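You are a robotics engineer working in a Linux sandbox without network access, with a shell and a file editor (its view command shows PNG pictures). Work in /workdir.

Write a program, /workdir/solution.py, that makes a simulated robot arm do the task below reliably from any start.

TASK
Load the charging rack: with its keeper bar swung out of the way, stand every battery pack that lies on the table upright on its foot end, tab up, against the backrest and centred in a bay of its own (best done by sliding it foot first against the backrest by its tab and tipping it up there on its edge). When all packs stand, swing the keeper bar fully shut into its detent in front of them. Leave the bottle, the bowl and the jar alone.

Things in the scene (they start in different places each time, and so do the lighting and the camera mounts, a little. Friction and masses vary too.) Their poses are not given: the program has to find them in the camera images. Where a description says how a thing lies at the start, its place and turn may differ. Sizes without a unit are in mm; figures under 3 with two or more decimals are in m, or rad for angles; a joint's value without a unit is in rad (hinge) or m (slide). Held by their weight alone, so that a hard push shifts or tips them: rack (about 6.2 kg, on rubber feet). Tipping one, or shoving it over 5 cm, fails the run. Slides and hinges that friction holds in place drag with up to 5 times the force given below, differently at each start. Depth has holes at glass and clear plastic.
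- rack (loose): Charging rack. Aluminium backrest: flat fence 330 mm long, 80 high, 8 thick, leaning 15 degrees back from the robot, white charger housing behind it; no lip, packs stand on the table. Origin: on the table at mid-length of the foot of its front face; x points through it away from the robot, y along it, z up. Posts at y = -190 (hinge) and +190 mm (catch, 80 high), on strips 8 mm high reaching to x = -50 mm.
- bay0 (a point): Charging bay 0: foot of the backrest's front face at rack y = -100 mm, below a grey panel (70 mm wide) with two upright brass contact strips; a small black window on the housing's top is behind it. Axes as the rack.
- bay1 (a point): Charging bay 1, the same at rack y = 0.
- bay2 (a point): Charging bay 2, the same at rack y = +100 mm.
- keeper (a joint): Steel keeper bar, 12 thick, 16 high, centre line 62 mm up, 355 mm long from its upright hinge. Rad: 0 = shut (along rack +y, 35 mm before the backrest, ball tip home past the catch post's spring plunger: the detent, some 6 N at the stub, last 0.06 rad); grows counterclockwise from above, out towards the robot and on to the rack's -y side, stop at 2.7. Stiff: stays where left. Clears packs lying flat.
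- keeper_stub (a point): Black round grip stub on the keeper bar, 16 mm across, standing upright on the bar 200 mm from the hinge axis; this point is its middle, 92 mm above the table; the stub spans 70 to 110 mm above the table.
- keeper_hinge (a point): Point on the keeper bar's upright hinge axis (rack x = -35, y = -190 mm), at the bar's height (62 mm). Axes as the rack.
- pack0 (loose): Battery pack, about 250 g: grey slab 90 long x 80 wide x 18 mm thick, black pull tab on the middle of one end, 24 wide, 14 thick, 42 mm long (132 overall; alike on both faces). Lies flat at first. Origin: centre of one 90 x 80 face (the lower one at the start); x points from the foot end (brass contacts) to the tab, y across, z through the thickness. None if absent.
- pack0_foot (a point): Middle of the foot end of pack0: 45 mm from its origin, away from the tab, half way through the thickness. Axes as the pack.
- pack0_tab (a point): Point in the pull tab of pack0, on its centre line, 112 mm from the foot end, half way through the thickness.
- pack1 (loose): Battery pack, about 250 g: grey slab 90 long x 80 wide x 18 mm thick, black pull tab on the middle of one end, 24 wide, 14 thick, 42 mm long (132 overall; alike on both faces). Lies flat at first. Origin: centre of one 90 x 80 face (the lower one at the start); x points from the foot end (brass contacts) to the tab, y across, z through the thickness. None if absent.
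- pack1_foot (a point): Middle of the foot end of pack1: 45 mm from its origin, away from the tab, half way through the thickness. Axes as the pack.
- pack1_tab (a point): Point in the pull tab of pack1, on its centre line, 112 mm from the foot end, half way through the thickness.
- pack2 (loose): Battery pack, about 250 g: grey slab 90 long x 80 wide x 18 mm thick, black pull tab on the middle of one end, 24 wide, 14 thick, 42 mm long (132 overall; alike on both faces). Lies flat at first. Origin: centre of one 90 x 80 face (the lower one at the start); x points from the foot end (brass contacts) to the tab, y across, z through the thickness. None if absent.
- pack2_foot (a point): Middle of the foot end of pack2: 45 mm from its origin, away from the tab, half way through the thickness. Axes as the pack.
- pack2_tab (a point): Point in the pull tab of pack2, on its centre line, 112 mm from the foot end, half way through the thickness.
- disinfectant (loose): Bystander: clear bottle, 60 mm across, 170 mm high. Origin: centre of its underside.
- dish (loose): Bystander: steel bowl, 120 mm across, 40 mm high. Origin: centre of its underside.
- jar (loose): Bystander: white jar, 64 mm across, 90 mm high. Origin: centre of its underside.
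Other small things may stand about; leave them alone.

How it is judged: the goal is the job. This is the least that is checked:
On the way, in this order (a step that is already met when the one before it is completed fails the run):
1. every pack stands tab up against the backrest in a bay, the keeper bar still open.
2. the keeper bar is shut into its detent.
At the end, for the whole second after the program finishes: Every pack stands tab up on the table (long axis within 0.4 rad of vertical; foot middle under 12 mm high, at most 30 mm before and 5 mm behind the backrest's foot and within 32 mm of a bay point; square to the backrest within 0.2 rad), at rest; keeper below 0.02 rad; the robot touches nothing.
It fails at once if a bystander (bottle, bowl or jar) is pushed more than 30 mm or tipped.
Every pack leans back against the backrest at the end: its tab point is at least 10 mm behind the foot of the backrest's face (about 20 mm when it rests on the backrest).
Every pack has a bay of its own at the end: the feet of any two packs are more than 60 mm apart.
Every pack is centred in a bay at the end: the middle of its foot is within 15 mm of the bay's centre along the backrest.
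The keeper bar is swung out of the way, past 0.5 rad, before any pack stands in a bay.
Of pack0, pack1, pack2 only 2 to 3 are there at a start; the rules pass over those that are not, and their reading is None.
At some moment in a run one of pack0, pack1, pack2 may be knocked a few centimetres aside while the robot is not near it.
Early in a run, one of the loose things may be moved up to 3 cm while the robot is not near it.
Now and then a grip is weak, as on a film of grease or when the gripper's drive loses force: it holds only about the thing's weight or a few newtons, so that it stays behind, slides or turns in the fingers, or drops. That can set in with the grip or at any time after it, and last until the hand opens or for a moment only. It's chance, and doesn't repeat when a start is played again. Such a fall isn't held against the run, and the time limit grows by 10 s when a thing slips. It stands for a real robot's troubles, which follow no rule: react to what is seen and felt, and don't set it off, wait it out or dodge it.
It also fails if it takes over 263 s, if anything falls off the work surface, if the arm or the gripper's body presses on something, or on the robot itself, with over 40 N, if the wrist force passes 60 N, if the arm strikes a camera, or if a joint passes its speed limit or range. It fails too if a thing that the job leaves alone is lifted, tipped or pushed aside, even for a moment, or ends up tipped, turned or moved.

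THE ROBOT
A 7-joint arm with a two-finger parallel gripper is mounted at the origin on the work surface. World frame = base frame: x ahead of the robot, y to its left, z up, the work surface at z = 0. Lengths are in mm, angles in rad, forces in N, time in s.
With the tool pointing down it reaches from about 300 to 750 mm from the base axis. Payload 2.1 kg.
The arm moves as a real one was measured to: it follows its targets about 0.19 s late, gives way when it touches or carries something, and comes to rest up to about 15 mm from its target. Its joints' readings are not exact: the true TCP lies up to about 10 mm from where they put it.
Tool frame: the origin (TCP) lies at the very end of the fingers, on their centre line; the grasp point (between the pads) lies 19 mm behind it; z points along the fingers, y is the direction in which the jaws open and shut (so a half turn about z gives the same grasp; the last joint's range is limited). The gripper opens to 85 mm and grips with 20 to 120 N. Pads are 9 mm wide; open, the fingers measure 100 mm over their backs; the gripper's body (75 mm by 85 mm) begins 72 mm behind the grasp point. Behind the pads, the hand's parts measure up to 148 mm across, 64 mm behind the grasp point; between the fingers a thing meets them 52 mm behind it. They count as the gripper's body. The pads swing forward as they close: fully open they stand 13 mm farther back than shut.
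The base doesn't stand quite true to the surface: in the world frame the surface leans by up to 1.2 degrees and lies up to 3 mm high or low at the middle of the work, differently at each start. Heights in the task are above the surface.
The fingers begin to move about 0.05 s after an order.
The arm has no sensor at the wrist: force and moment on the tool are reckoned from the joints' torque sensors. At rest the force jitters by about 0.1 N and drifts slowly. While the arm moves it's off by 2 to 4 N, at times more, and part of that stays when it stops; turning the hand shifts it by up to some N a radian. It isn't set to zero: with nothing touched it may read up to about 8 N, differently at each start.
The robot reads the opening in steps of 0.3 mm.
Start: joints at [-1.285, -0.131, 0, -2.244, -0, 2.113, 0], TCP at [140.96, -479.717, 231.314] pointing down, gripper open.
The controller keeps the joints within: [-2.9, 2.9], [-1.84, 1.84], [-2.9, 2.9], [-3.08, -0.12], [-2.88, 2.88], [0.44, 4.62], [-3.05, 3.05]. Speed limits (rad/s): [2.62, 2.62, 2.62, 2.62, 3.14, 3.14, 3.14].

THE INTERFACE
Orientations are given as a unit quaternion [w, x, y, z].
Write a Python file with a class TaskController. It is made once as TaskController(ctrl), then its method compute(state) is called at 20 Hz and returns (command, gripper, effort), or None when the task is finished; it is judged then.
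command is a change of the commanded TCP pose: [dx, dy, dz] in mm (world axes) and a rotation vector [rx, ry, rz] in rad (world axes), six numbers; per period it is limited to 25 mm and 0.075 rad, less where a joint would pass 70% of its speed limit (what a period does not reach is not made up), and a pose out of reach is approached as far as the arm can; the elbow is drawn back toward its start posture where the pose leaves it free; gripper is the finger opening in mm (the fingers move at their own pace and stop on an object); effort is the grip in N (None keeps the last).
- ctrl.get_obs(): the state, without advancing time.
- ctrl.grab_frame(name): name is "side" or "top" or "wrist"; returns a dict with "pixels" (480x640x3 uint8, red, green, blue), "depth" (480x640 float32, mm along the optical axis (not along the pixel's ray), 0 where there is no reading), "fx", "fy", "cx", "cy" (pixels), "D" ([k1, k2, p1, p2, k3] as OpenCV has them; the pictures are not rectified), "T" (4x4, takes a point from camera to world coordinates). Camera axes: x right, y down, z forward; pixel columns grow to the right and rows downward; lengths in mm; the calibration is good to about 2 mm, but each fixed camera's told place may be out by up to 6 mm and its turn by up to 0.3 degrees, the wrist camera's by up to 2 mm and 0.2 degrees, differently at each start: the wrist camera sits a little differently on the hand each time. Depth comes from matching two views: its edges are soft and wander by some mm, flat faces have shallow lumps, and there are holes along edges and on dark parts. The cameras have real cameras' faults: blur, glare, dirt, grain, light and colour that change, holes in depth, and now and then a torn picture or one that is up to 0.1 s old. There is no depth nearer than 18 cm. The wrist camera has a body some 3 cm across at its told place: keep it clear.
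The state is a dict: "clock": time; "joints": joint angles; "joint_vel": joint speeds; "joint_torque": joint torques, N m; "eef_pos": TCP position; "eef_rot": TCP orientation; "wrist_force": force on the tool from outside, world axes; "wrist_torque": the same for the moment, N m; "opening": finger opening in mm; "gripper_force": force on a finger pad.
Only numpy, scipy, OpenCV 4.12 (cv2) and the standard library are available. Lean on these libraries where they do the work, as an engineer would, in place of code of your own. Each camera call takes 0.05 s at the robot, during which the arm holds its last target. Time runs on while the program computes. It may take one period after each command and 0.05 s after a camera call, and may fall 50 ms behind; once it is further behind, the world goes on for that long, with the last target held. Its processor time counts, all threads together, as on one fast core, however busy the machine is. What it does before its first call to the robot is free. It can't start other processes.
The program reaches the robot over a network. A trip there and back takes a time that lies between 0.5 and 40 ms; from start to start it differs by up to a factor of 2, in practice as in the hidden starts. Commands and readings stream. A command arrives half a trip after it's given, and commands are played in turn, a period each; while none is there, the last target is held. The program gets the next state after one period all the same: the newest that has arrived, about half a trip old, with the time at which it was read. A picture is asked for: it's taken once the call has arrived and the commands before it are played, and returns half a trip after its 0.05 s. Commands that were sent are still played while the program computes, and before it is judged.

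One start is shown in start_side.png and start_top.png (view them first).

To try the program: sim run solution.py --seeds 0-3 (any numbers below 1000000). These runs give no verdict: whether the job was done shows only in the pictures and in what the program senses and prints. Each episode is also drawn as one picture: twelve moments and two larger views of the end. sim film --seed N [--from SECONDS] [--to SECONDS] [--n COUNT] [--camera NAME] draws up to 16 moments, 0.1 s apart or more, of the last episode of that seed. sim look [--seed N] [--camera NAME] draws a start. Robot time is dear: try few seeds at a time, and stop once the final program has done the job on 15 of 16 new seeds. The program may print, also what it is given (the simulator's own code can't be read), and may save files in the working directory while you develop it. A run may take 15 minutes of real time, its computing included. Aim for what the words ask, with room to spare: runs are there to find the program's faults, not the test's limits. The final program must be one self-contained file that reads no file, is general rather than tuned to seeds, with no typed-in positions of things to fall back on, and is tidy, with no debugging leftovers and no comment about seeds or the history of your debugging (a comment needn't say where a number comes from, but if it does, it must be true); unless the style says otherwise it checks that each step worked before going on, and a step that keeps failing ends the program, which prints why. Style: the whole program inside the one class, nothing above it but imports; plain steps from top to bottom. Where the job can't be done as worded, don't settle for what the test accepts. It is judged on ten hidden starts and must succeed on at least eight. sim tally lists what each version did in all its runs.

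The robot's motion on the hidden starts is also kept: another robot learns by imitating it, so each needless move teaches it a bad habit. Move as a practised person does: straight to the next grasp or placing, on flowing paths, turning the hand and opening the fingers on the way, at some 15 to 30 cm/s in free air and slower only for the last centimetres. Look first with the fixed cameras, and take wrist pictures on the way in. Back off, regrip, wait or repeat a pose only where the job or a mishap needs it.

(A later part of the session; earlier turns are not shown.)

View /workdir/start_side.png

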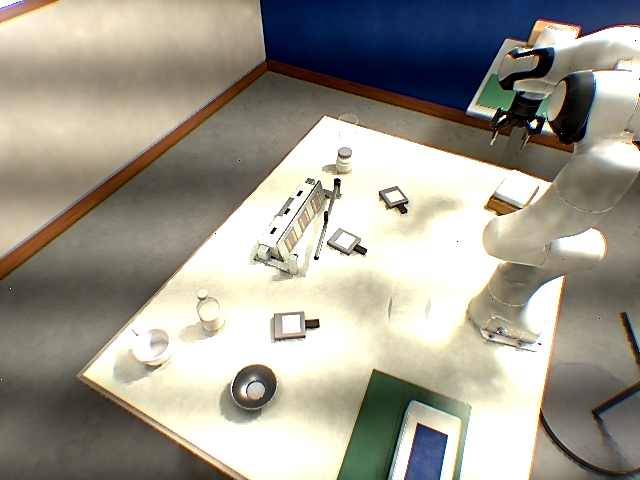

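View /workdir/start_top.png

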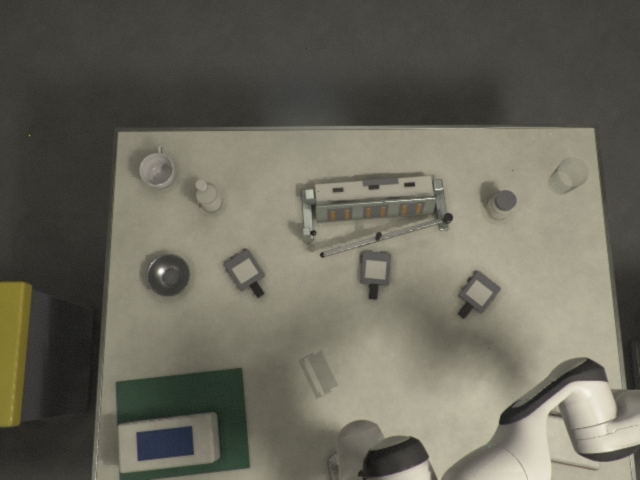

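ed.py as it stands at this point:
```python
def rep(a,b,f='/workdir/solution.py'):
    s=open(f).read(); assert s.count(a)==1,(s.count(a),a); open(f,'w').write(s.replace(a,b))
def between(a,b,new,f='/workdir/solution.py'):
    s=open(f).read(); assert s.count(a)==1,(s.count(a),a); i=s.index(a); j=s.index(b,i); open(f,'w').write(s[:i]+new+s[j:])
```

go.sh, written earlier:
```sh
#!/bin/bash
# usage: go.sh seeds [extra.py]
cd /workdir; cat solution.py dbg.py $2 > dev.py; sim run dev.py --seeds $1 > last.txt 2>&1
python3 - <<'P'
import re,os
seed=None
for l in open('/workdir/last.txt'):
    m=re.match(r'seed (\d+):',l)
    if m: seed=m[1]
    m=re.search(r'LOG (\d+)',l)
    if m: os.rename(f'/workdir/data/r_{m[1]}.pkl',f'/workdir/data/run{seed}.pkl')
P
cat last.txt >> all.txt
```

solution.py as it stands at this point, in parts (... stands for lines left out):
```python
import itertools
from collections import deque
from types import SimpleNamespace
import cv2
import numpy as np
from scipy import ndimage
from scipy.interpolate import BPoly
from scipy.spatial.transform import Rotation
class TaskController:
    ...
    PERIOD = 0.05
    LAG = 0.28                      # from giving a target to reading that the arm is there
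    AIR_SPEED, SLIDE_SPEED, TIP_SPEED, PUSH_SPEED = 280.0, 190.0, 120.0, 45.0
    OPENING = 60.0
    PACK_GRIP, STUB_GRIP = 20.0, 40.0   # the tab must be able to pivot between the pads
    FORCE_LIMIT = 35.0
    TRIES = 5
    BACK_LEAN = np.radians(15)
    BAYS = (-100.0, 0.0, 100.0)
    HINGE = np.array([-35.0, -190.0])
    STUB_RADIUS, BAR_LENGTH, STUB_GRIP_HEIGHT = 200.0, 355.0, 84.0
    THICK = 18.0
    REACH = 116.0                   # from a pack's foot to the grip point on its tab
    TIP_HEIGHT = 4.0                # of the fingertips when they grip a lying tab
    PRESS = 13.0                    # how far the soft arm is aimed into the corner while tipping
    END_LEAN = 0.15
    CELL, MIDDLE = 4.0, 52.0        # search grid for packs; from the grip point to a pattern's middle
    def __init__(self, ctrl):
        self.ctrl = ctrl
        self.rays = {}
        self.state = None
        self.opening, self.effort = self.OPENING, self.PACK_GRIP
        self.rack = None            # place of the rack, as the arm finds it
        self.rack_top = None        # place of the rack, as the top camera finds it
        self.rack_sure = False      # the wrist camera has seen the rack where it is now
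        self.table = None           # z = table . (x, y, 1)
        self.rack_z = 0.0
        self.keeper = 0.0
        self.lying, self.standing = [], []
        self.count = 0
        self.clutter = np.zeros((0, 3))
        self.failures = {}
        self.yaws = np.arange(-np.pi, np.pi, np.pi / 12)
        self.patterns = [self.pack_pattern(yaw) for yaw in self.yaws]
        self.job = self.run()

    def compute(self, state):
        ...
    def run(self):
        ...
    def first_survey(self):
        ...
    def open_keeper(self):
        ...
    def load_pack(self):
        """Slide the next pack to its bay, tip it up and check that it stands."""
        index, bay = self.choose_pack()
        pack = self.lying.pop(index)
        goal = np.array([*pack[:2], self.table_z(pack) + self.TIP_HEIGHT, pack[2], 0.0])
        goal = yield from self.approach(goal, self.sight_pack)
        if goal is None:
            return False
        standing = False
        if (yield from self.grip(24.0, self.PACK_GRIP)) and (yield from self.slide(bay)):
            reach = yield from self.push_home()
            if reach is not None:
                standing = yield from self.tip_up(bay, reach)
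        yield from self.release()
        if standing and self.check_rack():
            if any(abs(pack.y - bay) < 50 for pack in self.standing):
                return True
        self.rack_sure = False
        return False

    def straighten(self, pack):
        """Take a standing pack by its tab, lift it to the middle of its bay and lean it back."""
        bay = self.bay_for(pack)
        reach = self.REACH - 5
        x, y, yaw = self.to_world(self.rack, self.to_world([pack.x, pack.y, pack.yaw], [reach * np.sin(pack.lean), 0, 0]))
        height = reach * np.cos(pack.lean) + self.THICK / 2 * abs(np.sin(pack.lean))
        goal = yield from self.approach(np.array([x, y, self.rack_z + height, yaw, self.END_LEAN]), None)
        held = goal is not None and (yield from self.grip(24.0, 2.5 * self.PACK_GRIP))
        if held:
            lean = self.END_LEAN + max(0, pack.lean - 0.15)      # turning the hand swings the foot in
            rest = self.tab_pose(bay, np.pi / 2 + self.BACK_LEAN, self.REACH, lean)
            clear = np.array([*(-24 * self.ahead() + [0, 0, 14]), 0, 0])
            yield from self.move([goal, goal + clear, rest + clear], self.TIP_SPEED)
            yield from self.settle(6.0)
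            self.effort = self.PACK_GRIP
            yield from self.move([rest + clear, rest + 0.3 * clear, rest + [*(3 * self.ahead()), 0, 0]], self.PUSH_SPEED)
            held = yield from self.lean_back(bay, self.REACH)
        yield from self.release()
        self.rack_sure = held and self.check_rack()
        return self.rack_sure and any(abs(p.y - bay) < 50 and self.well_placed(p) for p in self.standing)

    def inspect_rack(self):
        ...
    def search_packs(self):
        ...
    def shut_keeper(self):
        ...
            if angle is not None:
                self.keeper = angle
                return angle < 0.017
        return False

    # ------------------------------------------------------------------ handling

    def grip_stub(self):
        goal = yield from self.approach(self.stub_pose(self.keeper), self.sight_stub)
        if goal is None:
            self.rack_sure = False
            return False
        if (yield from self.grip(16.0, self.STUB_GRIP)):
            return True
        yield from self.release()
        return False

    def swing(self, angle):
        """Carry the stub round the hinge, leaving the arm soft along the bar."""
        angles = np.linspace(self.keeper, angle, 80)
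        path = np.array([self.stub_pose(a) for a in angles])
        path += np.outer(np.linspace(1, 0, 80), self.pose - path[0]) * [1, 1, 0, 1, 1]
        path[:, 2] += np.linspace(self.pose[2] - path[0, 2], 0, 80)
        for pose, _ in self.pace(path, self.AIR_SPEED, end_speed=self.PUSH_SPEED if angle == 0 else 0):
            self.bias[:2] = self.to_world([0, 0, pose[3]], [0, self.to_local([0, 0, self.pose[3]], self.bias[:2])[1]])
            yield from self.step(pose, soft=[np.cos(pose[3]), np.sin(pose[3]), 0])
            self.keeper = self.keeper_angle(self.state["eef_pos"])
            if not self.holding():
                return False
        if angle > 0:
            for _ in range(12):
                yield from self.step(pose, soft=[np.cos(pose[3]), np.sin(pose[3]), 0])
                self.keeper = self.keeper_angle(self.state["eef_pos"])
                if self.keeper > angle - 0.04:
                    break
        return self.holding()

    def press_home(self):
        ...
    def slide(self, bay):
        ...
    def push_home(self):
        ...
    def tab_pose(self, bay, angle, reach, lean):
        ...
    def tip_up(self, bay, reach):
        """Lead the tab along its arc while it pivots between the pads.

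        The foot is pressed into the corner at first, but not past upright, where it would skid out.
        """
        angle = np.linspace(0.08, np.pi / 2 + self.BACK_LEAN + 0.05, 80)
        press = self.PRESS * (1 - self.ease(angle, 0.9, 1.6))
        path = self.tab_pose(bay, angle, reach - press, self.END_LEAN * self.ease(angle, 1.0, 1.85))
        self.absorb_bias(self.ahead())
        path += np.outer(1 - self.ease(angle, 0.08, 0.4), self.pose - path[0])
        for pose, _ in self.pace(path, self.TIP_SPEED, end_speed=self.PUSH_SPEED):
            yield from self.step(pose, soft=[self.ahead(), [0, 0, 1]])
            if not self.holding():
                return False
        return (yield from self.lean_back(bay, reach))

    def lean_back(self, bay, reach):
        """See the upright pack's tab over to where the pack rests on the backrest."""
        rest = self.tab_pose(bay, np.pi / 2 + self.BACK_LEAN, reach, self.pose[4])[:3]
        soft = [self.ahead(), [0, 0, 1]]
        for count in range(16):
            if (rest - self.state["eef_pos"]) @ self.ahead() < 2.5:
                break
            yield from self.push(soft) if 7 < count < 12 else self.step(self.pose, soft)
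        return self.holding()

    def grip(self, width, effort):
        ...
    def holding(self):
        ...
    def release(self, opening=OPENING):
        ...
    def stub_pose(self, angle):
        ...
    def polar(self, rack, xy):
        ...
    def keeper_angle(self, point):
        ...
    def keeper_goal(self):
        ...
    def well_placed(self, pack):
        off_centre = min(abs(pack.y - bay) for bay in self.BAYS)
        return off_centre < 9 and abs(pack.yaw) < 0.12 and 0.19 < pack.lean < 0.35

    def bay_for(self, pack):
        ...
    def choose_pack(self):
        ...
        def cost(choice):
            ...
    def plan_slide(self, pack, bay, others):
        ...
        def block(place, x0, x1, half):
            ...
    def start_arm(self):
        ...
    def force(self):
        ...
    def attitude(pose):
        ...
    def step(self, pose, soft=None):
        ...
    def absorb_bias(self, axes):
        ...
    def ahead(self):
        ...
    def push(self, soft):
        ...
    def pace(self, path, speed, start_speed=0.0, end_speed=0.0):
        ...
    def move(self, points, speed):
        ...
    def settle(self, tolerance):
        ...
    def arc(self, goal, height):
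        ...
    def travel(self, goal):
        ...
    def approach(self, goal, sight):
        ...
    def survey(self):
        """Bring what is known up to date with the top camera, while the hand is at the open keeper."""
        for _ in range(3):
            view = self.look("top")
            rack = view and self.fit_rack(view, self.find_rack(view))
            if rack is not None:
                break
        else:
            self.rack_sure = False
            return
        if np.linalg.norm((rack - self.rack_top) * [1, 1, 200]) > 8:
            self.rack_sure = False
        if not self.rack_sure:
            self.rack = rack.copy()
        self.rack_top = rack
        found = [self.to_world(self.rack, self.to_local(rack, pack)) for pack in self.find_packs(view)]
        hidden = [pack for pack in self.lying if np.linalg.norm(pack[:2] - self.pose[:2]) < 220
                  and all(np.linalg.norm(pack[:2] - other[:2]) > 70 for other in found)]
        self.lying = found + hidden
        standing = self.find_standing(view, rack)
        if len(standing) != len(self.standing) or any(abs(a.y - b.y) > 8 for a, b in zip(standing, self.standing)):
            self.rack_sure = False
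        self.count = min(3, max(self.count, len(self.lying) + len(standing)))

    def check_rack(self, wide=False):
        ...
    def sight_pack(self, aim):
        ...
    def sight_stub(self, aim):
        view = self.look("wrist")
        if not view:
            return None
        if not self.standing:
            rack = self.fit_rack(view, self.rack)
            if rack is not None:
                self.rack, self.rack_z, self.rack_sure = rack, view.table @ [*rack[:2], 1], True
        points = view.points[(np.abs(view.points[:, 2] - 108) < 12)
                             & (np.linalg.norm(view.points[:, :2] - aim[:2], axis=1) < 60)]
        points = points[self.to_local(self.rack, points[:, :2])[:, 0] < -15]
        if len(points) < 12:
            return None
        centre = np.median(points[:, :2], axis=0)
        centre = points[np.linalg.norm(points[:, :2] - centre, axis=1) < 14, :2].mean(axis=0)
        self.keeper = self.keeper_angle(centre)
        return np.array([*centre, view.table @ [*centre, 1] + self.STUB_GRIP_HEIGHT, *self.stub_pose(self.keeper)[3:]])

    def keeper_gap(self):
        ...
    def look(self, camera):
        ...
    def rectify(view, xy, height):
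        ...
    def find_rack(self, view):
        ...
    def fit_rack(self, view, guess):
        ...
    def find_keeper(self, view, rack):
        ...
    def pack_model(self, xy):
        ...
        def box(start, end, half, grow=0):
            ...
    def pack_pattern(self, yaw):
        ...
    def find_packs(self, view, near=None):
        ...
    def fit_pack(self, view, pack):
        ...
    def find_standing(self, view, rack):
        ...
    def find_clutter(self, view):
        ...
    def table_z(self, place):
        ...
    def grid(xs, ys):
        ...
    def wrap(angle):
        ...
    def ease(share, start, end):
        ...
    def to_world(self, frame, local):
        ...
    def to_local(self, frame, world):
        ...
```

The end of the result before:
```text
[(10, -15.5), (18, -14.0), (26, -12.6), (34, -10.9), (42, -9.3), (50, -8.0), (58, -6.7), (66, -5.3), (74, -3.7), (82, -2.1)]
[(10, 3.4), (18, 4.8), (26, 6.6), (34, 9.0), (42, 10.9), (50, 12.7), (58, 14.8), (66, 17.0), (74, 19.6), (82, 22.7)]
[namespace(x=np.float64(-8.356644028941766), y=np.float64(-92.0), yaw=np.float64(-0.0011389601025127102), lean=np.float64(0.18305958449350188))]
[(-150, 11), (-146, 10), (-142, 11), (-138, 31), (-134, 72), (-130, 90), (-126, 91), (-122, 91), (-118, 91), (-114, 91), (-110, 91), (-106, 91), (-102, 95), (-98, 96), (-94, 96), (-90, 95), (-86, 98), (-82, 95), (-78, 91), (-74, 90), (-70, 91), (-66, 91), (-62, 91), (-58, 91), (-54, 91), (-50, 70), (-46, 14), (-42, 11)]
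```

```bash
cd /workdir; python3 - <<'E'
from ed import *
rep("self.BACK_LEAN + 0.05, 80)","self.BACK_LEAN + 0.08, 80)")
between("        for count in range(16):","        return self.holding()\n\n    def grip",'''        for count in range(16):
            short = (rest - self.state["eef_pos"]) @ self.ahead()
            if short < (0 if count < 7 else 4):
                break
            yield from self.push(soft) if 7 < count < 12 else self.step(self.pose, soft)
''')
rep("rest + [*(3 * self.ahead()), 0, 0]]","rest + [*(5 * self.ahead()), 0, 0]]")
rep("""        if standing and self.check_rack():
            if any(abs(pack.y - bay) < 50 for pack in self.standing):
                return True
        self.rack_sure = False
        return False
""","""        self.rack_sure = standing and (yield from self.check_bay(bay))
        return self.rack_sure
""")
rep("""        self.rack_sure = held and self.check_rack()
        return self.rack_sure and any(abs(p.y - bay) < 50 and self.well_placed(p) for p in self.standing)
""",'''        self.rack_sure = held and (yield from self.check_bay(bay))
        return self.rack_sure and any(abs(p.y - bay) < 50 and self.well_placed(p) for p in self.standing)

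    def check_bay(self, bay):
        """See whether the pack just let go stands, giving it time if it is still sinking back."""
        for _ in range(3):
            there = [pack for pack in self.standing if abs(pack.y - bay) < 50] if self.check_rack() else []
            if there and self.well_placed(there[0]):
                break
            for _ in range(4):
                yield from self.step(self.pose, soft=np.eye(3))
        return bool(there)
''')
rep("""            if rack is not None:
                self.rack, self.rack_z, self.rack_sure = rack, view.table @ [*rack[:2], 1], True
        points =""","""            if rack is not None:
                self.sightings.append([*rack, view.table @ [*rack[:2], 1]])
                referee = [[*self.rack_top, self.table_z(rack)]] if len(self.sightings) % 2 == 0 else []
                *self.rack[:], self.rack_z = np.median(self.sightings + referee, axis=0)
                self.rack_sure = True
        points =""")
rep("""    def grip_stub(self):
""","""    def grip_stub(self):
        self.sightings = []
""")
rep("        self.table = None   ","        self.sightings = []         # of the rack, on the way to the stub\n        self.table = None   ")
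rep("0.19 < pack.lean < 0.35","0.21 < pack.lean < 0.35")
E
./go.sh 2-3; cat last.txt
```

```text
seed 2: stopped at 103.00 s: the program stopped with an error, or used up its computing time (103.0 s, 0.47 s of it while the program computed)
  peaks (forces smoothed over 0.04 s; joint_speed as a share of its limit): {'wrist_N': 8.65, 'joint_speed': 0.47}
  printed:
         0.0 first_survey [0] 376ms -> None rack[678.85 -79.49  -0.13] z0.2 sureFalse ly[[404.9, -210.8, -0.5], [415.9, 375.0, 0.3], [463.0, 53.5, -0.4]] st[]
         2.5 sight_stub [1] 36ms -> [541.82 -89.06  84.14  -1.15   0.  ] h139 rack[677.73 -87.4   -0.1 ] True
         2.8 sight_stub [2] 28ms -> [543.23 -87.51  84.32  -1.15   0.  ] h81 rack[678.43 -85.46  -0.1 ] True
         3.0 sight_stub [3] 25ms -> [543.28 -86.37  84.24  -1.16   0.  ] h52 rack[678.09 -85.46  -0.1 ] True
      0.0-  3.8 approach -> [543.28 -86.37  84.24  -1.16   0.  ] err[-1.82  1.51 -0.64] F[-0.43 -0.67  0.7 ] op60 k0.513
      3.8-  4.2 grip -> True err[ 1.52 -1.24 -0.97] F[-1.9   0.05  3.11] op14 k0.513
      4.2-  6.5 swing -> True err[-7.26  5.49 -0.54] F[-4.52  4.64  0.14] op14 k1.973
      6.5-  7.0 release -> None err[-3.19  1.64 -0.42] F[-0.66  1.91 -0.85] op59 k1.973
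         7.0 survey [4] 177ms -> None rack[678.09 -85.46  -0.1 ] z3.2 sureTrue ly[[404.1, 360.9, 0.4], [460.3, 40.9, -0.4], [404.9, -210.8, -0.5]] st[]
         8.4 sight_pack [5] 53ms -> [ 402.15 -223.25    1.1    -0.42    0.  ] h170
         8.6 sight_pack [6] 63ms -> [ 403.26 -221.46    1.58   -0.42    0.  ] h130
         8.9 sight_pack [7] 55ms -> None h93
      7.0-  9.9 approach -> [ 403.26 -221.46    1.58   -0.42    0.  ] err[-0.26  1.34 -0.91] F[-0.19  1.   -1.63] op60 k1.973
      9.9- 10.3 grip -> True err[ 2.48 -0.47  0.67] F[-2.46  1.71  6.21] op23 k1.973
     10.3- 11.6 slide -> True err[-16.34  -1.93  -2.76] F[ 0.17  0.39 -2.16] op23 k1.973
     11.6- 12.5 push_home -> 114.99537945327636 err[-15.2    1.19  -1.68] F[-3.76  0.54 -0.65] op23 k1.973
     12.5- 14.7 tip_up -> True err[-14.86   2.93  -4.25] F[ 0.22  0.78 -1.71] op22 k1.973
     14.7- 15.2 release -> None err[-5.28 -2.04 -1.04] F[-0.74  1.29  1.05] op59 k1.973
        15.2 check_rack [8] 26ms -> True rack[674.41 -87.11  -0.1 ] z0.7 sureTrue ly[[404.1, 360.9, 0.4], [460.3, 40.9, -0.4]] st[]
        15.5 check_rack [9] 20ms -> True rack[674.4  -87.11  -0.1 ] z0.7 sureTrue ly[[404.1, 360.9, 0.4], [460.3, 40.9, -0.4]] st[]
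        15.8 check_rack [10] 22ms -> True rack[674.5  -87.12  -0.1 ] z0.7 sureTrue ly[[404.1, 360.9, 0.4], [460.3, 40.9, -0.4]] st[]
    16.1 s: could not load a pack
        17.4 check_rack [11] 137ms -> True rack[679.05 -86.56  -0.1 ] z3.2 sureTrue ly[[404.1, 360.9, 0.4], [460.3, 40.9, -0.4]] st[[-9.07, -96.0, 0.01, 0.03]]
     16.1- 17.4 inspect_rack -> True err[ 1.13 -4.5  -0.67] F[0.45 0.27 0.38] op60 k1.973
     17.4- 19.0 approach -> [ 663.72 -181.49  114.37   -0.09    0.15] err[-1.43 -1.93 -0.1 ] F[-0.31  0.99  0.58] op60 k1.973
     19.0- 19.6 grip -> False err[ 2.93 -1.29  3.43] F[ 0.39  0.19 -0.11] op0 k1.973
     19.6- 20.2 release -> None err[-6.55 -3.61  2.49] F[ 0.54  0.01 -0.36] op59 k1.973
     17.4- 20.2 straighten -> False err[-6.55 -3.61  2.49] F[ 0.54  0.01 -0.36] op59 k1.973
    20.2 s: could not straighten a pack
        21.4 check_rack [12] 138ms -> True rack[679.27 -86.58  -0.1 ] z3.1 sureTrue ly[[404.1, 360.9, 0.4], [460.3, 40.9, -0.4]] st[[-8.51, -98.0, 0.01, -0.02]]
     20.2- 21.4 inspect_rack -> True err[ 5.78 -3.68 -1.32] F[ 1.52 -0.57 -0.19] op60 k1.973
     21.4- 23.1 approach -> [ 658.75 -183.07  114.33   -0.09    0.15] err[-0.91 -1.59  0.94] F[-0.16 -1.01  1.15] op60 k1.973
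     23.1- 23.6 grip -> True err[ 3.32 -0.12  3.25] F[-0.67 -0.02  1.01] op21 k1.973
     25.7- 26.1 release -> None err[-2.86 -2.27  1.2 ] F[ 1.51 -0.25 -0.49] op59 k1.973
        26.1 check_rack [13] 27ms -> True rack[674.24 -87.1   -0.1 ] z0.6 sureTrue ly[[404.1, 360.9, 0.4], [460.3, 40.9, -0.4]] st[[-9.7, -100.0, -0.0, 0.27]]
     21.4- 26.1 straighten -> True err[-2.86 -2.27  1.2 ] F[ 1.51 -0.25 -0.49] op59 k1.973
        27.7 sight_pack [14] 65ms -> [463.54  44.74   4.02  -0.4    0.  ] h171
        28.0 sight_pack [15] 52ms -> [464.42  47.73   4.97  -0.42   0.  ] h131
        28.2 sight_pack [16] 50ms -> None h99
     26.1- 29.3 approach -> [464.42  47.73   4.97  -0.42   0.  ] err[-1.36  0.98 -0.7 ] F[ 0.13 -0.57 -1.33] op60 k1.973
     29.3- 29.7 grip -> True err[2.44 0.81 0.94] F[-3.58 -0.11  6.75] op23 k1.973
     29.7- 31.0 slide -> True err[-13.14   7.55  -1.66] F[ 0.08  0.04 -2.08] op23 k1.973
     31.0- 32.0 push_home -> 108.6523410307774 err[-15.66   0.68  -1.36] F[-4.76  1.89 -1.27] op23 k1.973
     32.0- 34.1 tip_up -> True err[-11.8    1.29   1.08] F[ 1.19  0.13 -0.44] op21 k1.973
     34.1- 34.5 release -> None err[-5.73 -2.89  0.92] F[ 1.42  0.4  -0.37] op59 k1.973
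        34.5 check_rack [17] 24ms -> True rack[677.24 -85.88  -0.1 ] z2.6 sureTrue ly[[404.1, 360.9, 0.4]] st[[-9.7, -100.0, -0.0, 0.27]]
        34.7 check_rack [18] 26ms -> True rack[675.79 -85.73  -0.12] z2.6 sureTrue ly[[404.1, 360.9, 0.4]] st[[-9.7, -100.0, -0.0, 0.27]]
        35.0 check_rack [19] 21ms -> True rack[676.7  -85.84  -0.11] z2.6 sureTrue ly[[404.1, 360.9, 0.4]] st[[-9.7, -100.0, -0.0, 0.27]]
    35.3 s: could not load a pack
        36.6 check_rack [20] 155ms -> True rack[679.06 -86.1   -0.1 ] z3.2 sureTrue ly[[404.1, 360.9, 0.4]] st[[-9.37, -102.0, 0.01, 0.27]]
     35.3- 36.6 inspect_rack -> True err[ 5.86 -1.7   0.53] F[0.66 0.26 0.05] op60 k1.973
        38.8 sight_pack [21] 39ms -> None h170
        39.0 sight_pack [22] 58ms -> None h126
        39.2 sight_pack [23] 57ms -> None h100
        39.3 sight_pack [24] 60ms -> None h82
        39.4 sight_pack [25] 48ms -> None h71
        39.6 sight_pack [26] 53ms -> None h69
     36.6- 39.6 approach -> None err[-8.12 -2.46 -0.29] F[ 0.68  0.01 -0.31] op60 k1.973
    39.6 s: could not load a pack
        43.0 survey [27] 226ms -> None rack[679.06 -86.1   -0.1 ] z3.2 sureTrue ly[[398.9, 356.7, 0.4]] st[[-9.37, -102.0, 0.01, 0.27]]
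     39.6- 43.0 search_packs -> True err[-4.45  5.17  0.11] F[-0.41  1.13  0.03] op60 k1.973
        46.0 sight_pack [28] 73ms -> None h167
        46.1 sight_pack [29] 45ms -> None h125
        46.3 sight_pack [30] 60ms -> None h102
        46.4 sight_pack [31] 61ms -> None h84
        46.5 sight_pack [32] 50ms -> None h72
        46.7 sight_pack [33] 53ms -> None h69
     43.0- 46.7 approach -> None err[-6.55 -3.31 -1.57] F[ 0.04  1.18 -0.54] op60 k1.973
    46.7 s: could not load a pack
        50.1 survey [34] 204ms -> None rack[674.52 -77.07  -0.25] z3.2 sureFalse ly[[416.0, 374.8, 0.3]] st[[-9.37, -102.0, 0.01, 0.27]]
     46.7- 50.1 search_packs -> True err[-4.21  5.54 -0.09] F[0.16 0.97 0.01] op60 k1.973
        52.2 check_rack [35] 113ms -> True rack[679.94 -87.65  -0.1 ] z3.7 sureTrue ly[[416.0, 374.8, 0.3], [536.0, -135.9, -0.3]] st[]
     50.1- 52.2 inspect_rack -> True err[-4.92 -3.19  0.34] F[1.66 1.69 0.78] op60 k1.973
        53.4 sight_pack [36] 72ms -> [ 532.15 -135.57    3.7    -0.31    0.  ] h161
        53.6 sight_pack [37] 54ms -> [ 532.   -135.38    3.92   -0.3     0.  ] h121
        53.7 sight_pack [38] 46ms -> None h91
     52.2- 54.9 approach -> [ 532.   -135.38    3.92   -0.3     0.  ] err[-1.97  0.11 -1.32] F[0.53 0.34 0.35] op60 k1.973
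     54.9- 55.3 grip -> True err[1.24 0.19 0.57] F[-4.56  1.32  5.03] op23 k1.973
     55.3- 56.0 slide -> True err[-0.95 14.54 -9.29] F[-0.57  1.23 -3.67] op23 k1.973
     56.0- 56.8 push_home -> 117.79136490501317 err[-15.64   2.35   0.84] F[-4.79 -0.32 -0.94] op23 k1.973
     56.8- 59.3 tip_up -> True err[-21.08   2.47  -3.68] F[-1.14  1.19 -3.02] op22 k1.973
     59.3- 59.8 release -> None err[-1.09 -1.85 -1.32] F[0.18 0.3  0.27] op59 k1.973
        59.8 check_rack [39] 25ms -> False rack[679.94 -87.65  -0.1 ] z3.7 sureTrue ly[[416.0, 374.8, 0.3]] st[]
        60.1 check_rack [40] 31ms -> True rack[ 672.27 -109.     -0.09] z0.8 sureTrue ly[[416.0, 374.8, 0.3]] st[[-9.97, -80.0, -0.0, 0.27]]
        60.4 check_rack [41] 17ms -> True rack[ 672.21 -108.99   -0.1 ] z0.7 sureTrue ly[[416.0, 374.8, 0.3]] st[[-9.88, -80.0, -0.0, 0.27]]
     60.7- 62.7 approach -> [ 683.99 -190.53  110.17   -0.1     0.15] err[-0.66 -0.35  2.39] F[-0.51 -0.42  0.67] op60 k1.973
     62.7- 63.1 grip -> True err[ 2.32 -0.87  0.72] F[-1.3   2.52  0.75] op22 k1.973
     65.3- 65.7 release -> None err[-5.57 -1.14  4.17] F[ 0.29  1.51 -1.4 ] op59 k1.973
        65.7 check_rack [42] 17ms -> True rack[ 670.12 -108.79   -0.04] z0.7 sureTrue ly[[416.0, 374.8, 0.3]] st[[-14.17, -98.0, -0.06, 0.27]]
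     60.7- 65.7 straighten -> True err[-5.57 -1.14  4.17] F[ 0.29  1.51 -1.4 ] op59 k1.973
        68.5 sight_pack [43] 54ms -> None h139
        68.7 sight_pack [44] 41ms -> None h117
        68.8 sight_pack [45] 45ms -> None h95
        68.9 sight_pack [46] 54ms -> None h80Traceback (most recent call last):
      File "/workdir/dev.py", line 983, in compute
        pickle.dump((s.log,s.frames),open(f'/workdir/data/r_{s.id}.pkl','wb')); print('LOG',s.id)
        ~~~~~~~~~~~^^^^^^^^^^^^^^^^^^^^^^^^^^^^^^^^^^^^^^^^^^^^^^^^^^^^^^^^^^^
    OSError: [Errno 27] File too large
    
        69.1 sight_pack [47] 46ms -> None h72
        69.2 sight_pack [48] 45ms -> None h69
     65.7- 69.2 approach -> None err[-8.15 -7.91  0.88] F[ 1.19  0.8  -1.3 ] op60 k1.973
    69.2 s: could not load a pack
        72.8 survey [49] 187ms -> None rack[682.3  -80.64  -0.09] z0.7 sureFalse ly[[416.0, 374.5, 0.3], [470.0, 503.5, 0.4]] st[[-14.17, -98.0, -0.06, 0.27]]
     69.2- 72.8 search_packs -> True err[-4.33  5.52 -0.07] F[-0.24  1.38  0.14] op60 k1.973
        75.1 check_rack [50] 114ms -> True rack[679.55 -85.92  -0.1 ] z3.3 sureTrue ly[[416.0, 374.5, 0.3], [470.0, 503.5, 0.4]] st[[-10.06, -122.0, -0.0, 0.27]]
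     72.8- 75.1 inspect_rack -> True err[-6.51 -0.96  1.53] F[ 0.3   1.11 -0.28] op60 k1.973
     75.1- 76.7 approach -> [ 686.88 -209.31  112.73   -0.1     0.15] err[-1.44 -1.28 -0.04] F[ 0.38  1.14 -0.69] op60 k1.973
     76.7- 77.2 grip -> True err[2.11 0.03 1.39] F[-2.03  0.24  0.22] op21 k1.973
     79.4- 79.8 release -> None err[-5.19 -1.89  4.21] F[0.59 0.16 0.07] op59 k1.973
        79.8 check_rack [51] 24ms -> True rack[674.53 -85.43  -0.09] z1.0 sureTrue ly[[416.0, 374.5, 0.3], [470.0, 503.5, 0.4]] st[[-10.37, -102.0, -0.01, 0.27]]
     75.1- 79.8 straighten -> True err[-5.19 -1.89  4.21] F[0.59 0.16 0.07] op59 k1.973
        82.5 sight_pack [52] 37ms -> None h141
        82.6 sight_pack [53] 37ms -> None h119
        82.8 sight_pack [54] 38ms -> None h97
        82.9 sight_pack [55] 35ms -> None h82
        83.0 sight_pack [56] 36ms -> None h73
        83.2 sight_pack [57] 54ms -> None h71
     79.8- 83.2 approach -> None err[-8.59 -7.97  1.02] F[-1.01  1.03 -0.37] op60 k1.973
    83.2 s: could not load a pack
        84.5 sight_pack [58] 39ms -> None h163
        84.6 sight_pack [59] 44ms -> None h124
        84.8 sight_pack [60] 32ms -> None h90
        84.9 sight_pack [61] 27ms -> None h71
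        85.0 sight_pack [62] 31ms -> None h65
        85.2 sight_pack [63] 36ms -> None h66
     83.2- 85.2 approach -> None err[-2.67 -2.29 -3.34] F[ 0.49 -0.12 -0.07] op60 k1.973
    85.2 s: could not load a pack
        89.1 survey [64] 239ms -> None rack[689.52 -81.54  -0.03] z1.0 sureFalse ly[[415.9, 374.9, 0.3]] st[[-10.37, -102.0, -0.01, 0.27]]
     85.2- 89.1 search_packs -> True err[-2.43  5.73 -0.34] F[-0.01  0.67  0.72] op60 k1.973
        91.3 check_rack [65] 127ms -> True rack[678.75 -87.18  -0.1 ] z3.1 sureTrue ly[[415.9, 374.9, 0.3]] st[[-9.3, -100.0, -0.0, 0.26]]
     89.1- 91.3 inspect_rack -> True err[-6.03 -3.8  -0.25] F[0.24 0.04 0.32] op60 k1.973
        93.6 sight_pack [66] 54ms -> None h171
        93.7 sight_pack [67] 53ms -> None h128
        93.9 sight_pack [68] 36ms -> None h101
        94.0 sight_pack [69] 37ms -> None h83
        94.2 sight_pack [70] 53ms -> None h72
        94.3 sight_pack [71] 53ms -> None h70
     91.3- 94.3 approach -> None err[-3.61 -6.07 -0.83] F[ 0.16 -0.15  1.03] op60 k1.973
    94.3 s: could not load a pack
        97.8 survey [72] 188ms -> None rack[678.96 -80.61  -0.13] z3.1 sureFalse ly[[415.9, 374.6, 0.3], [467.6, 552.0, -0.3]] st[[-9.3, -100.0, -0.0, 0.26]]
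     94.3- 97.8 search_packs -> True err[-4.44  5.12  0.22] F[-0.29  0.14  0.19] op60 k1.973
        99.9 check_rack [73] 81ms -> True rack[679.23 -86.69  -0.1 ] z3.3 sureTrue ly[[415.9, 374.6, 0.3], [467.6, 552.0, -0.3]] st[[-9.57, -102.0, -0.0, 0.27]]
     97.8- 99.9 inspect_rack -> True err[-6.81 -3.83  0.08] F[-0.73  0.88 -0.02] op60 k1.973
       102.2 sight_pack [74] 55ms -> None h169
       102.4 sight_pack [75] 53ms -> None h126
       102.5 sight_pack [76] 57ms -> None h101
       102.6 sight_pack [77] 36ms -> None h82
       102.8 sight_pack [78] 33ms -> None h71
       102.9 sight_pack [79] 36ms -> None h68
     99.9-102.9 approach -> None err[-3.86 -5.45 -1.06] F[-0.43 -0.82 -0.04] op60 k1.973
    102.9 s: could not load a pack
    Stopped: could not load a pack in 5 tries
seed 3: stopped at 55.83 s: the program stopped with an error, or used up its computing time (55.83 s, 0.38 s of it while the program computed)
  peaks (forces smoothed over 0.04 s; joint_speed as a share of its limit): {'wrist_N': 8.63, 'joint_speed': 0.46}
  printed:
    Traceback (most recent call last):
      File "/workdir/dev.py", line 983, in compute
        pickle.dump((s.log,s.frames),open(f'/workdir/data/r_{s.id}.pkl','wb')); print('LOG',s.id)
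        ~~~~~~~~~~~^^^^^^^^^^^^^^^^^^^^^^^^^^^^^^^^^^^^^^^^^^^^^^^^^^^^^^^^^^^
    OSError: [Errno 27] File too large
         0.0 first_survey [0] 318ms -> None rack[698.6   22.36   0.03] z-1.8 sureFalse ly[[443.6, -363.7, -0.0], [414.8, 281.1, 0.9]] st[]
         2.6 sight_stub [1] 33ms -> [521.43 -34.87  85.86  -0.71   0.  ] h140 rack[699.83  24.6    0.05] True
         2.9 sight_stub [2] 29ms -> [522.01 -32.52  86.01  -0.72   0.  ] h82 rack[699.83  24.6    0.05] True
         3.1 sight_stub [3] 28ms -> [522.52 -32.13  85.91  -0.73   0.  ] h52 rack[699.83  24.6    0.05] True
      0.0-  3.8 approach -> [522.52 -32.13  85.91  -0.73   0.  ] err[-1.28  1.3   0.04] F[-0.94  0.22 -1.33] op60 k0.796
      3.8-  4.3 grip -> True err[ 1.43  0.18 -2.42] F[-4.01  0.59  3.99] op14 k0.796
      4.3-  6.9 swing -> True err[-8.12 -1.75 -4.28] F[-4.4  -1.7  -4.27] op14 k2.618
      6.9-  7.4 release -> None err[-0.04 -2.61 -0.62] F[-1.17 -2.19 -0.14] op59 k2.618
         7.4 survey [4] 183ms -> None rack[699.83  24.6    0.05] z7.2 sureTrue ly[[413.8, 278.7, 0.9], [443.6, -363.7, -0.0]] st[]
         9.2 sight_pack [5] 51ms -> [ 445.21 -372.24    3.45    0.04    0.  ] h174
         9.4 sight_pack [6] 48ms -> [ 445.62 -370.76    3.53    0.05    0.  ] h130
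         9.7 sight_pack [7] 52ms -> None h97
      7.4- 10.8 approach -> [ 445.62 -370.76    3.53    0.05    0.  ] err[-0.33  0.75 -0.77] F[-0.5  -0.5  -0.16] op60 k2.618
     10.8- 11.2 grip -> True err[ 3.33 -1.    0.92] F[-3.28  2.52  5.58] op23 k2.618
     11.2- 13.4 slide -> True err[-22.66   1.07   5.49] F[ 0.17  0.21 -2.72] op23 k2.618
     13.4- 14.3 push_home -> 113.02267228059301 err[-17.73  -1.23  -0.37] F[-4.62  0.1  -0.22] op23 k2.618
     14.3- 16.4 tip_up -> True err[-10.75  -1.97   0.08] F[-0.54 -1.12  0.64] op22 k2.618
     16.4- 16.8 release -> None err[-5.72 -3.19 -0.13] F[-1.03 -0.64  0.22] op58 k2.618
        16.8 check_rack [8] 26ms -> True rack[699.18  21.06   0.05] z5.5 sureTrue ly[[413.8, 278.7, 0.9]] st[]
        17.1 check_rack [9] 25ms -> True rack[699.17  21.06   0.05] z5.5 sureTrue ly[[413.8, 278.7, 0.9]] st[]
        17.4 check_rack [10] 26ms -> True rack[699.26  21.07   0.05] z5.5 sureTrue ly[[413.8, 278.7, 0.9]] st[]
    17.7 s: could not load a pack
        19.1 check_rack [11] 105ms -> True rack[703.38  22.29   0.05] z8.7 sureTrue ly[[413.8, 278.7, 0.9]] st[[-6.99, -98.0, -0.01, -0.06]]
     17.7- 19.1 inspect_rack -> True err[ 2.7  -3.73 -1.33] F[ 1.06 -0.34  0.2 ] op60 k2.618
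     19.1- 20.8 approach -> [693.97 -76.21 120.02   0.04   0.15] err[-0.13 -1.98  0.04] F[-0.42 -0.58  0.03] op60 k2.618
     20.8- 21.2 grip -> True err[ 3.75 -0.45  3.18] F[ 0.53  0.11 -0.07] op21 k2.618
     23.5- 24.0 release -> None err[-4.7  -3.02  2.24] F[0.09 0.57 0.75] op58 k2.618
        24.0 check_rack [12] 26ms -> True rack[699.22  20.58   0.05] z5.4 sureTrue ly[[413.8, 278.7, 0.9]] st[[-9.74, -100.0, 0.0, 0.26]]
     19.1- 24.0 straighten -> True err[-4.7  -3.02  2.24] F[0.09 0.57 0.75] op58 k2.618
        26.2 sight_pack [13] 56ms -> None h159
        26.4 sight_pack [14] 45ms -> None h134
        26.5 sight_pack [15] 41ms -> None h117
        26.6 sight_pack [16] 48ms -> None h100
        26.8 sight_pack [17] 57ms -> None h86
        26.9 sight_pack [18] 56ms -> None h76
     24.0- 26.9 approach -> None err[-8.13 -4.35  5.66] F[ 1.21 -0.4   0.59] op60 k2.618
    26.9 s: could not load a pack
        30.2 survey [19] 233ms -> None rack[699.22  20.58   0.05] z5.4 sureFalse ly[[408.4, 266.7, 0.9]] st[[-9.74, -100.0, 0.0, 0.26]]
     26.9- 30.2 search_packs -> True err[-4.28  5.42 -1.08] F[ 0.17 -0.36  0.84] op60 k2.618
        32.7 check_rack [20] 144ms -> True rack[703.37  21.8    0.05] z8.7 sureTrue ly[[408.4, 266.7, 0.9]] st[[-12.51, -86.0, 0.01, 0.22]]
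     30.2- 32.7 inspect_rack -> True err[-4.35 -4.95 -1.3 ] F[ 0.31 -0.33  0.61] op60 k2.618
     32.7- 34.3 approach -> [719.58 -63.2  118.9    0.06   0.15] err[-0.05 -1.98 -0.45] F[1.21 0.71 0.07] op60 k2.618
     34.3- 34.9 grip -> False err[2.97 0.52 2.63] F[ 0.12  0.01 -0.71] op0 k2.618
     34.9- 35.5 release -> None err[-6.69 -3.41  2.3 ] F[-0.04 -0.2  -0.53] op59 k2.618
     32.7- 35.5 straighten -> False err[-6.69 -3.41  2.3 ] F[-0.04 -0.2  -0.53] op59 k2.618
    35.5 s: could not straighten a pack
        36.8 check_rack [21] 137ms -> True rack[703.86  21.82   0.05] z8.7 sureTrue ly[[408.4, 266.7, 0.9], [560.4, -32.4, 0.0]] st[]
     35.5- 36.8 inspect_rack -> True err[ 4.52 -0.43 -0.92] F[-0.08 -1.05  0.01] op60 k2.618
        38.0 sight_pack [22] 66ms -> [558.77 -30.74   7.2    0.06   0.  ] h167
        38.1 sight_pack [23] 61ms -> [558.47 -31.86   7.36   0.09   0.  ] h117
        38.3 sight_pack [24] 33ms -> None h86
     36.8- 39.5 approach -> [558.47 -31.86   7.36   0.09   0.  ] err[-0.03 -1.86 -0.38] F[-0.52  0.63  0.04] op60 k2.618
     39.5- 39.9 grip -> True err[ 3.08 -0.98  1.46] F[-4.71 -0.59  6.98] op23 k2.618
     39.9- 40.5 slide -> True err[ -1.02 -19.93 -11.23] F[-0.17 -2.83 -1.67] op23 k2.618
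     40.5- 41.5 push_home -> 112.80482738934771 err[-17.72   2.78   1.86] F[-4.74 -0.02 -1.04] op23 k2.618
     41.5- 43.6 tip_up -> True err[-11.21  -4.46  -0.06] F[-0.85 -0.62 -0.8 ] op21 k2.618
     43.6- 44.0 release -> None err[-6.1  -1.95  0.  ] F[-1.37 -0.91  0.05] op58 k2.618
        44.0 check_rack [25] 21ms -> True rack[702.46  21.75   0.05] z7.6 sureTrue ly[[408.4, 266.7, 0.9]] st[]
        44.3 check_rack [26] 22ms -> True rack[702.38  21.75   0.05] z7.6 sureTrue ly[[408.4, 266.7, 0.9]] st[]
        44.6 check_rack [27] 22ms -> True rack[702.45  21.75   0.05] z7.6 sureTrue ly[[408.4, 266.7, 0.9]] st[]
    44.9 s: could not load a pack
        46.1 check_rack [28] 111ms -> True rack[703.77  21.82   0.05] z8.6 sureTrue ly[[408.4, 266.7, 0.9]] st[]
     44.9- 46.1 inspect_rack -> True err[ 5.59 -0.57  1.38] F[-0.39 -1.85  0.09] op60 k2.618
        48.1 sight_pack [29] 38ms -> None h164
        48.3 sight_pack [30] 52ms -> None h127
        48.4 sight_pack [31] 32ms -> None h95
        48.6 sight_pack [32] 57ms -> None h80
        48.7 sight_pack [33] 25ms -> None h73
        48.9 sight_pack [34] 37ms -> None h71
     46.1- 48.9 approach -> None err[-10.02  -3.08   1.36] F[-0.57 -1.25  1.06] op60 k2.618
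    48.9 s: could not load a pack
        52.1 survey [35] 256ms -> None rack[703.77  21.82   0.05] z8.6 sureTrue ly[[413.4, 273.6, 0.9]] st[]
     48.9- 52.1 search_packs -> True err[-3.73  5.09 -1.35] F[ 0.24 -1.49  0.47] op60 k2.618
        54.9 sight_pack [36] 54ms -> None h171
        55.1 sight_pack [37] 53ms -> None h126
        55.3 sight_pack [38] 58ms -> None h103
        55.4 sight_pack [39] 55ms -> None h84
        55.6 sight_pack [40] 37ms -> None h72
        55.7 sight_pack [41] 34ms -> None h69
     52.1- 55.7 approach -> None err[-6.6  -2.23 -1.48] F[-0.87 -1.73  1.4 ] op60 k2.618
    55.7 s: could not load a pack
    Stopped: could not load a pack in 5 tries
seed 2 drawn, picture: /workdir/pics/film_16_2.png
seed 3 drawn, picture: /workdir/pics/film_16_3.png
2 run
```

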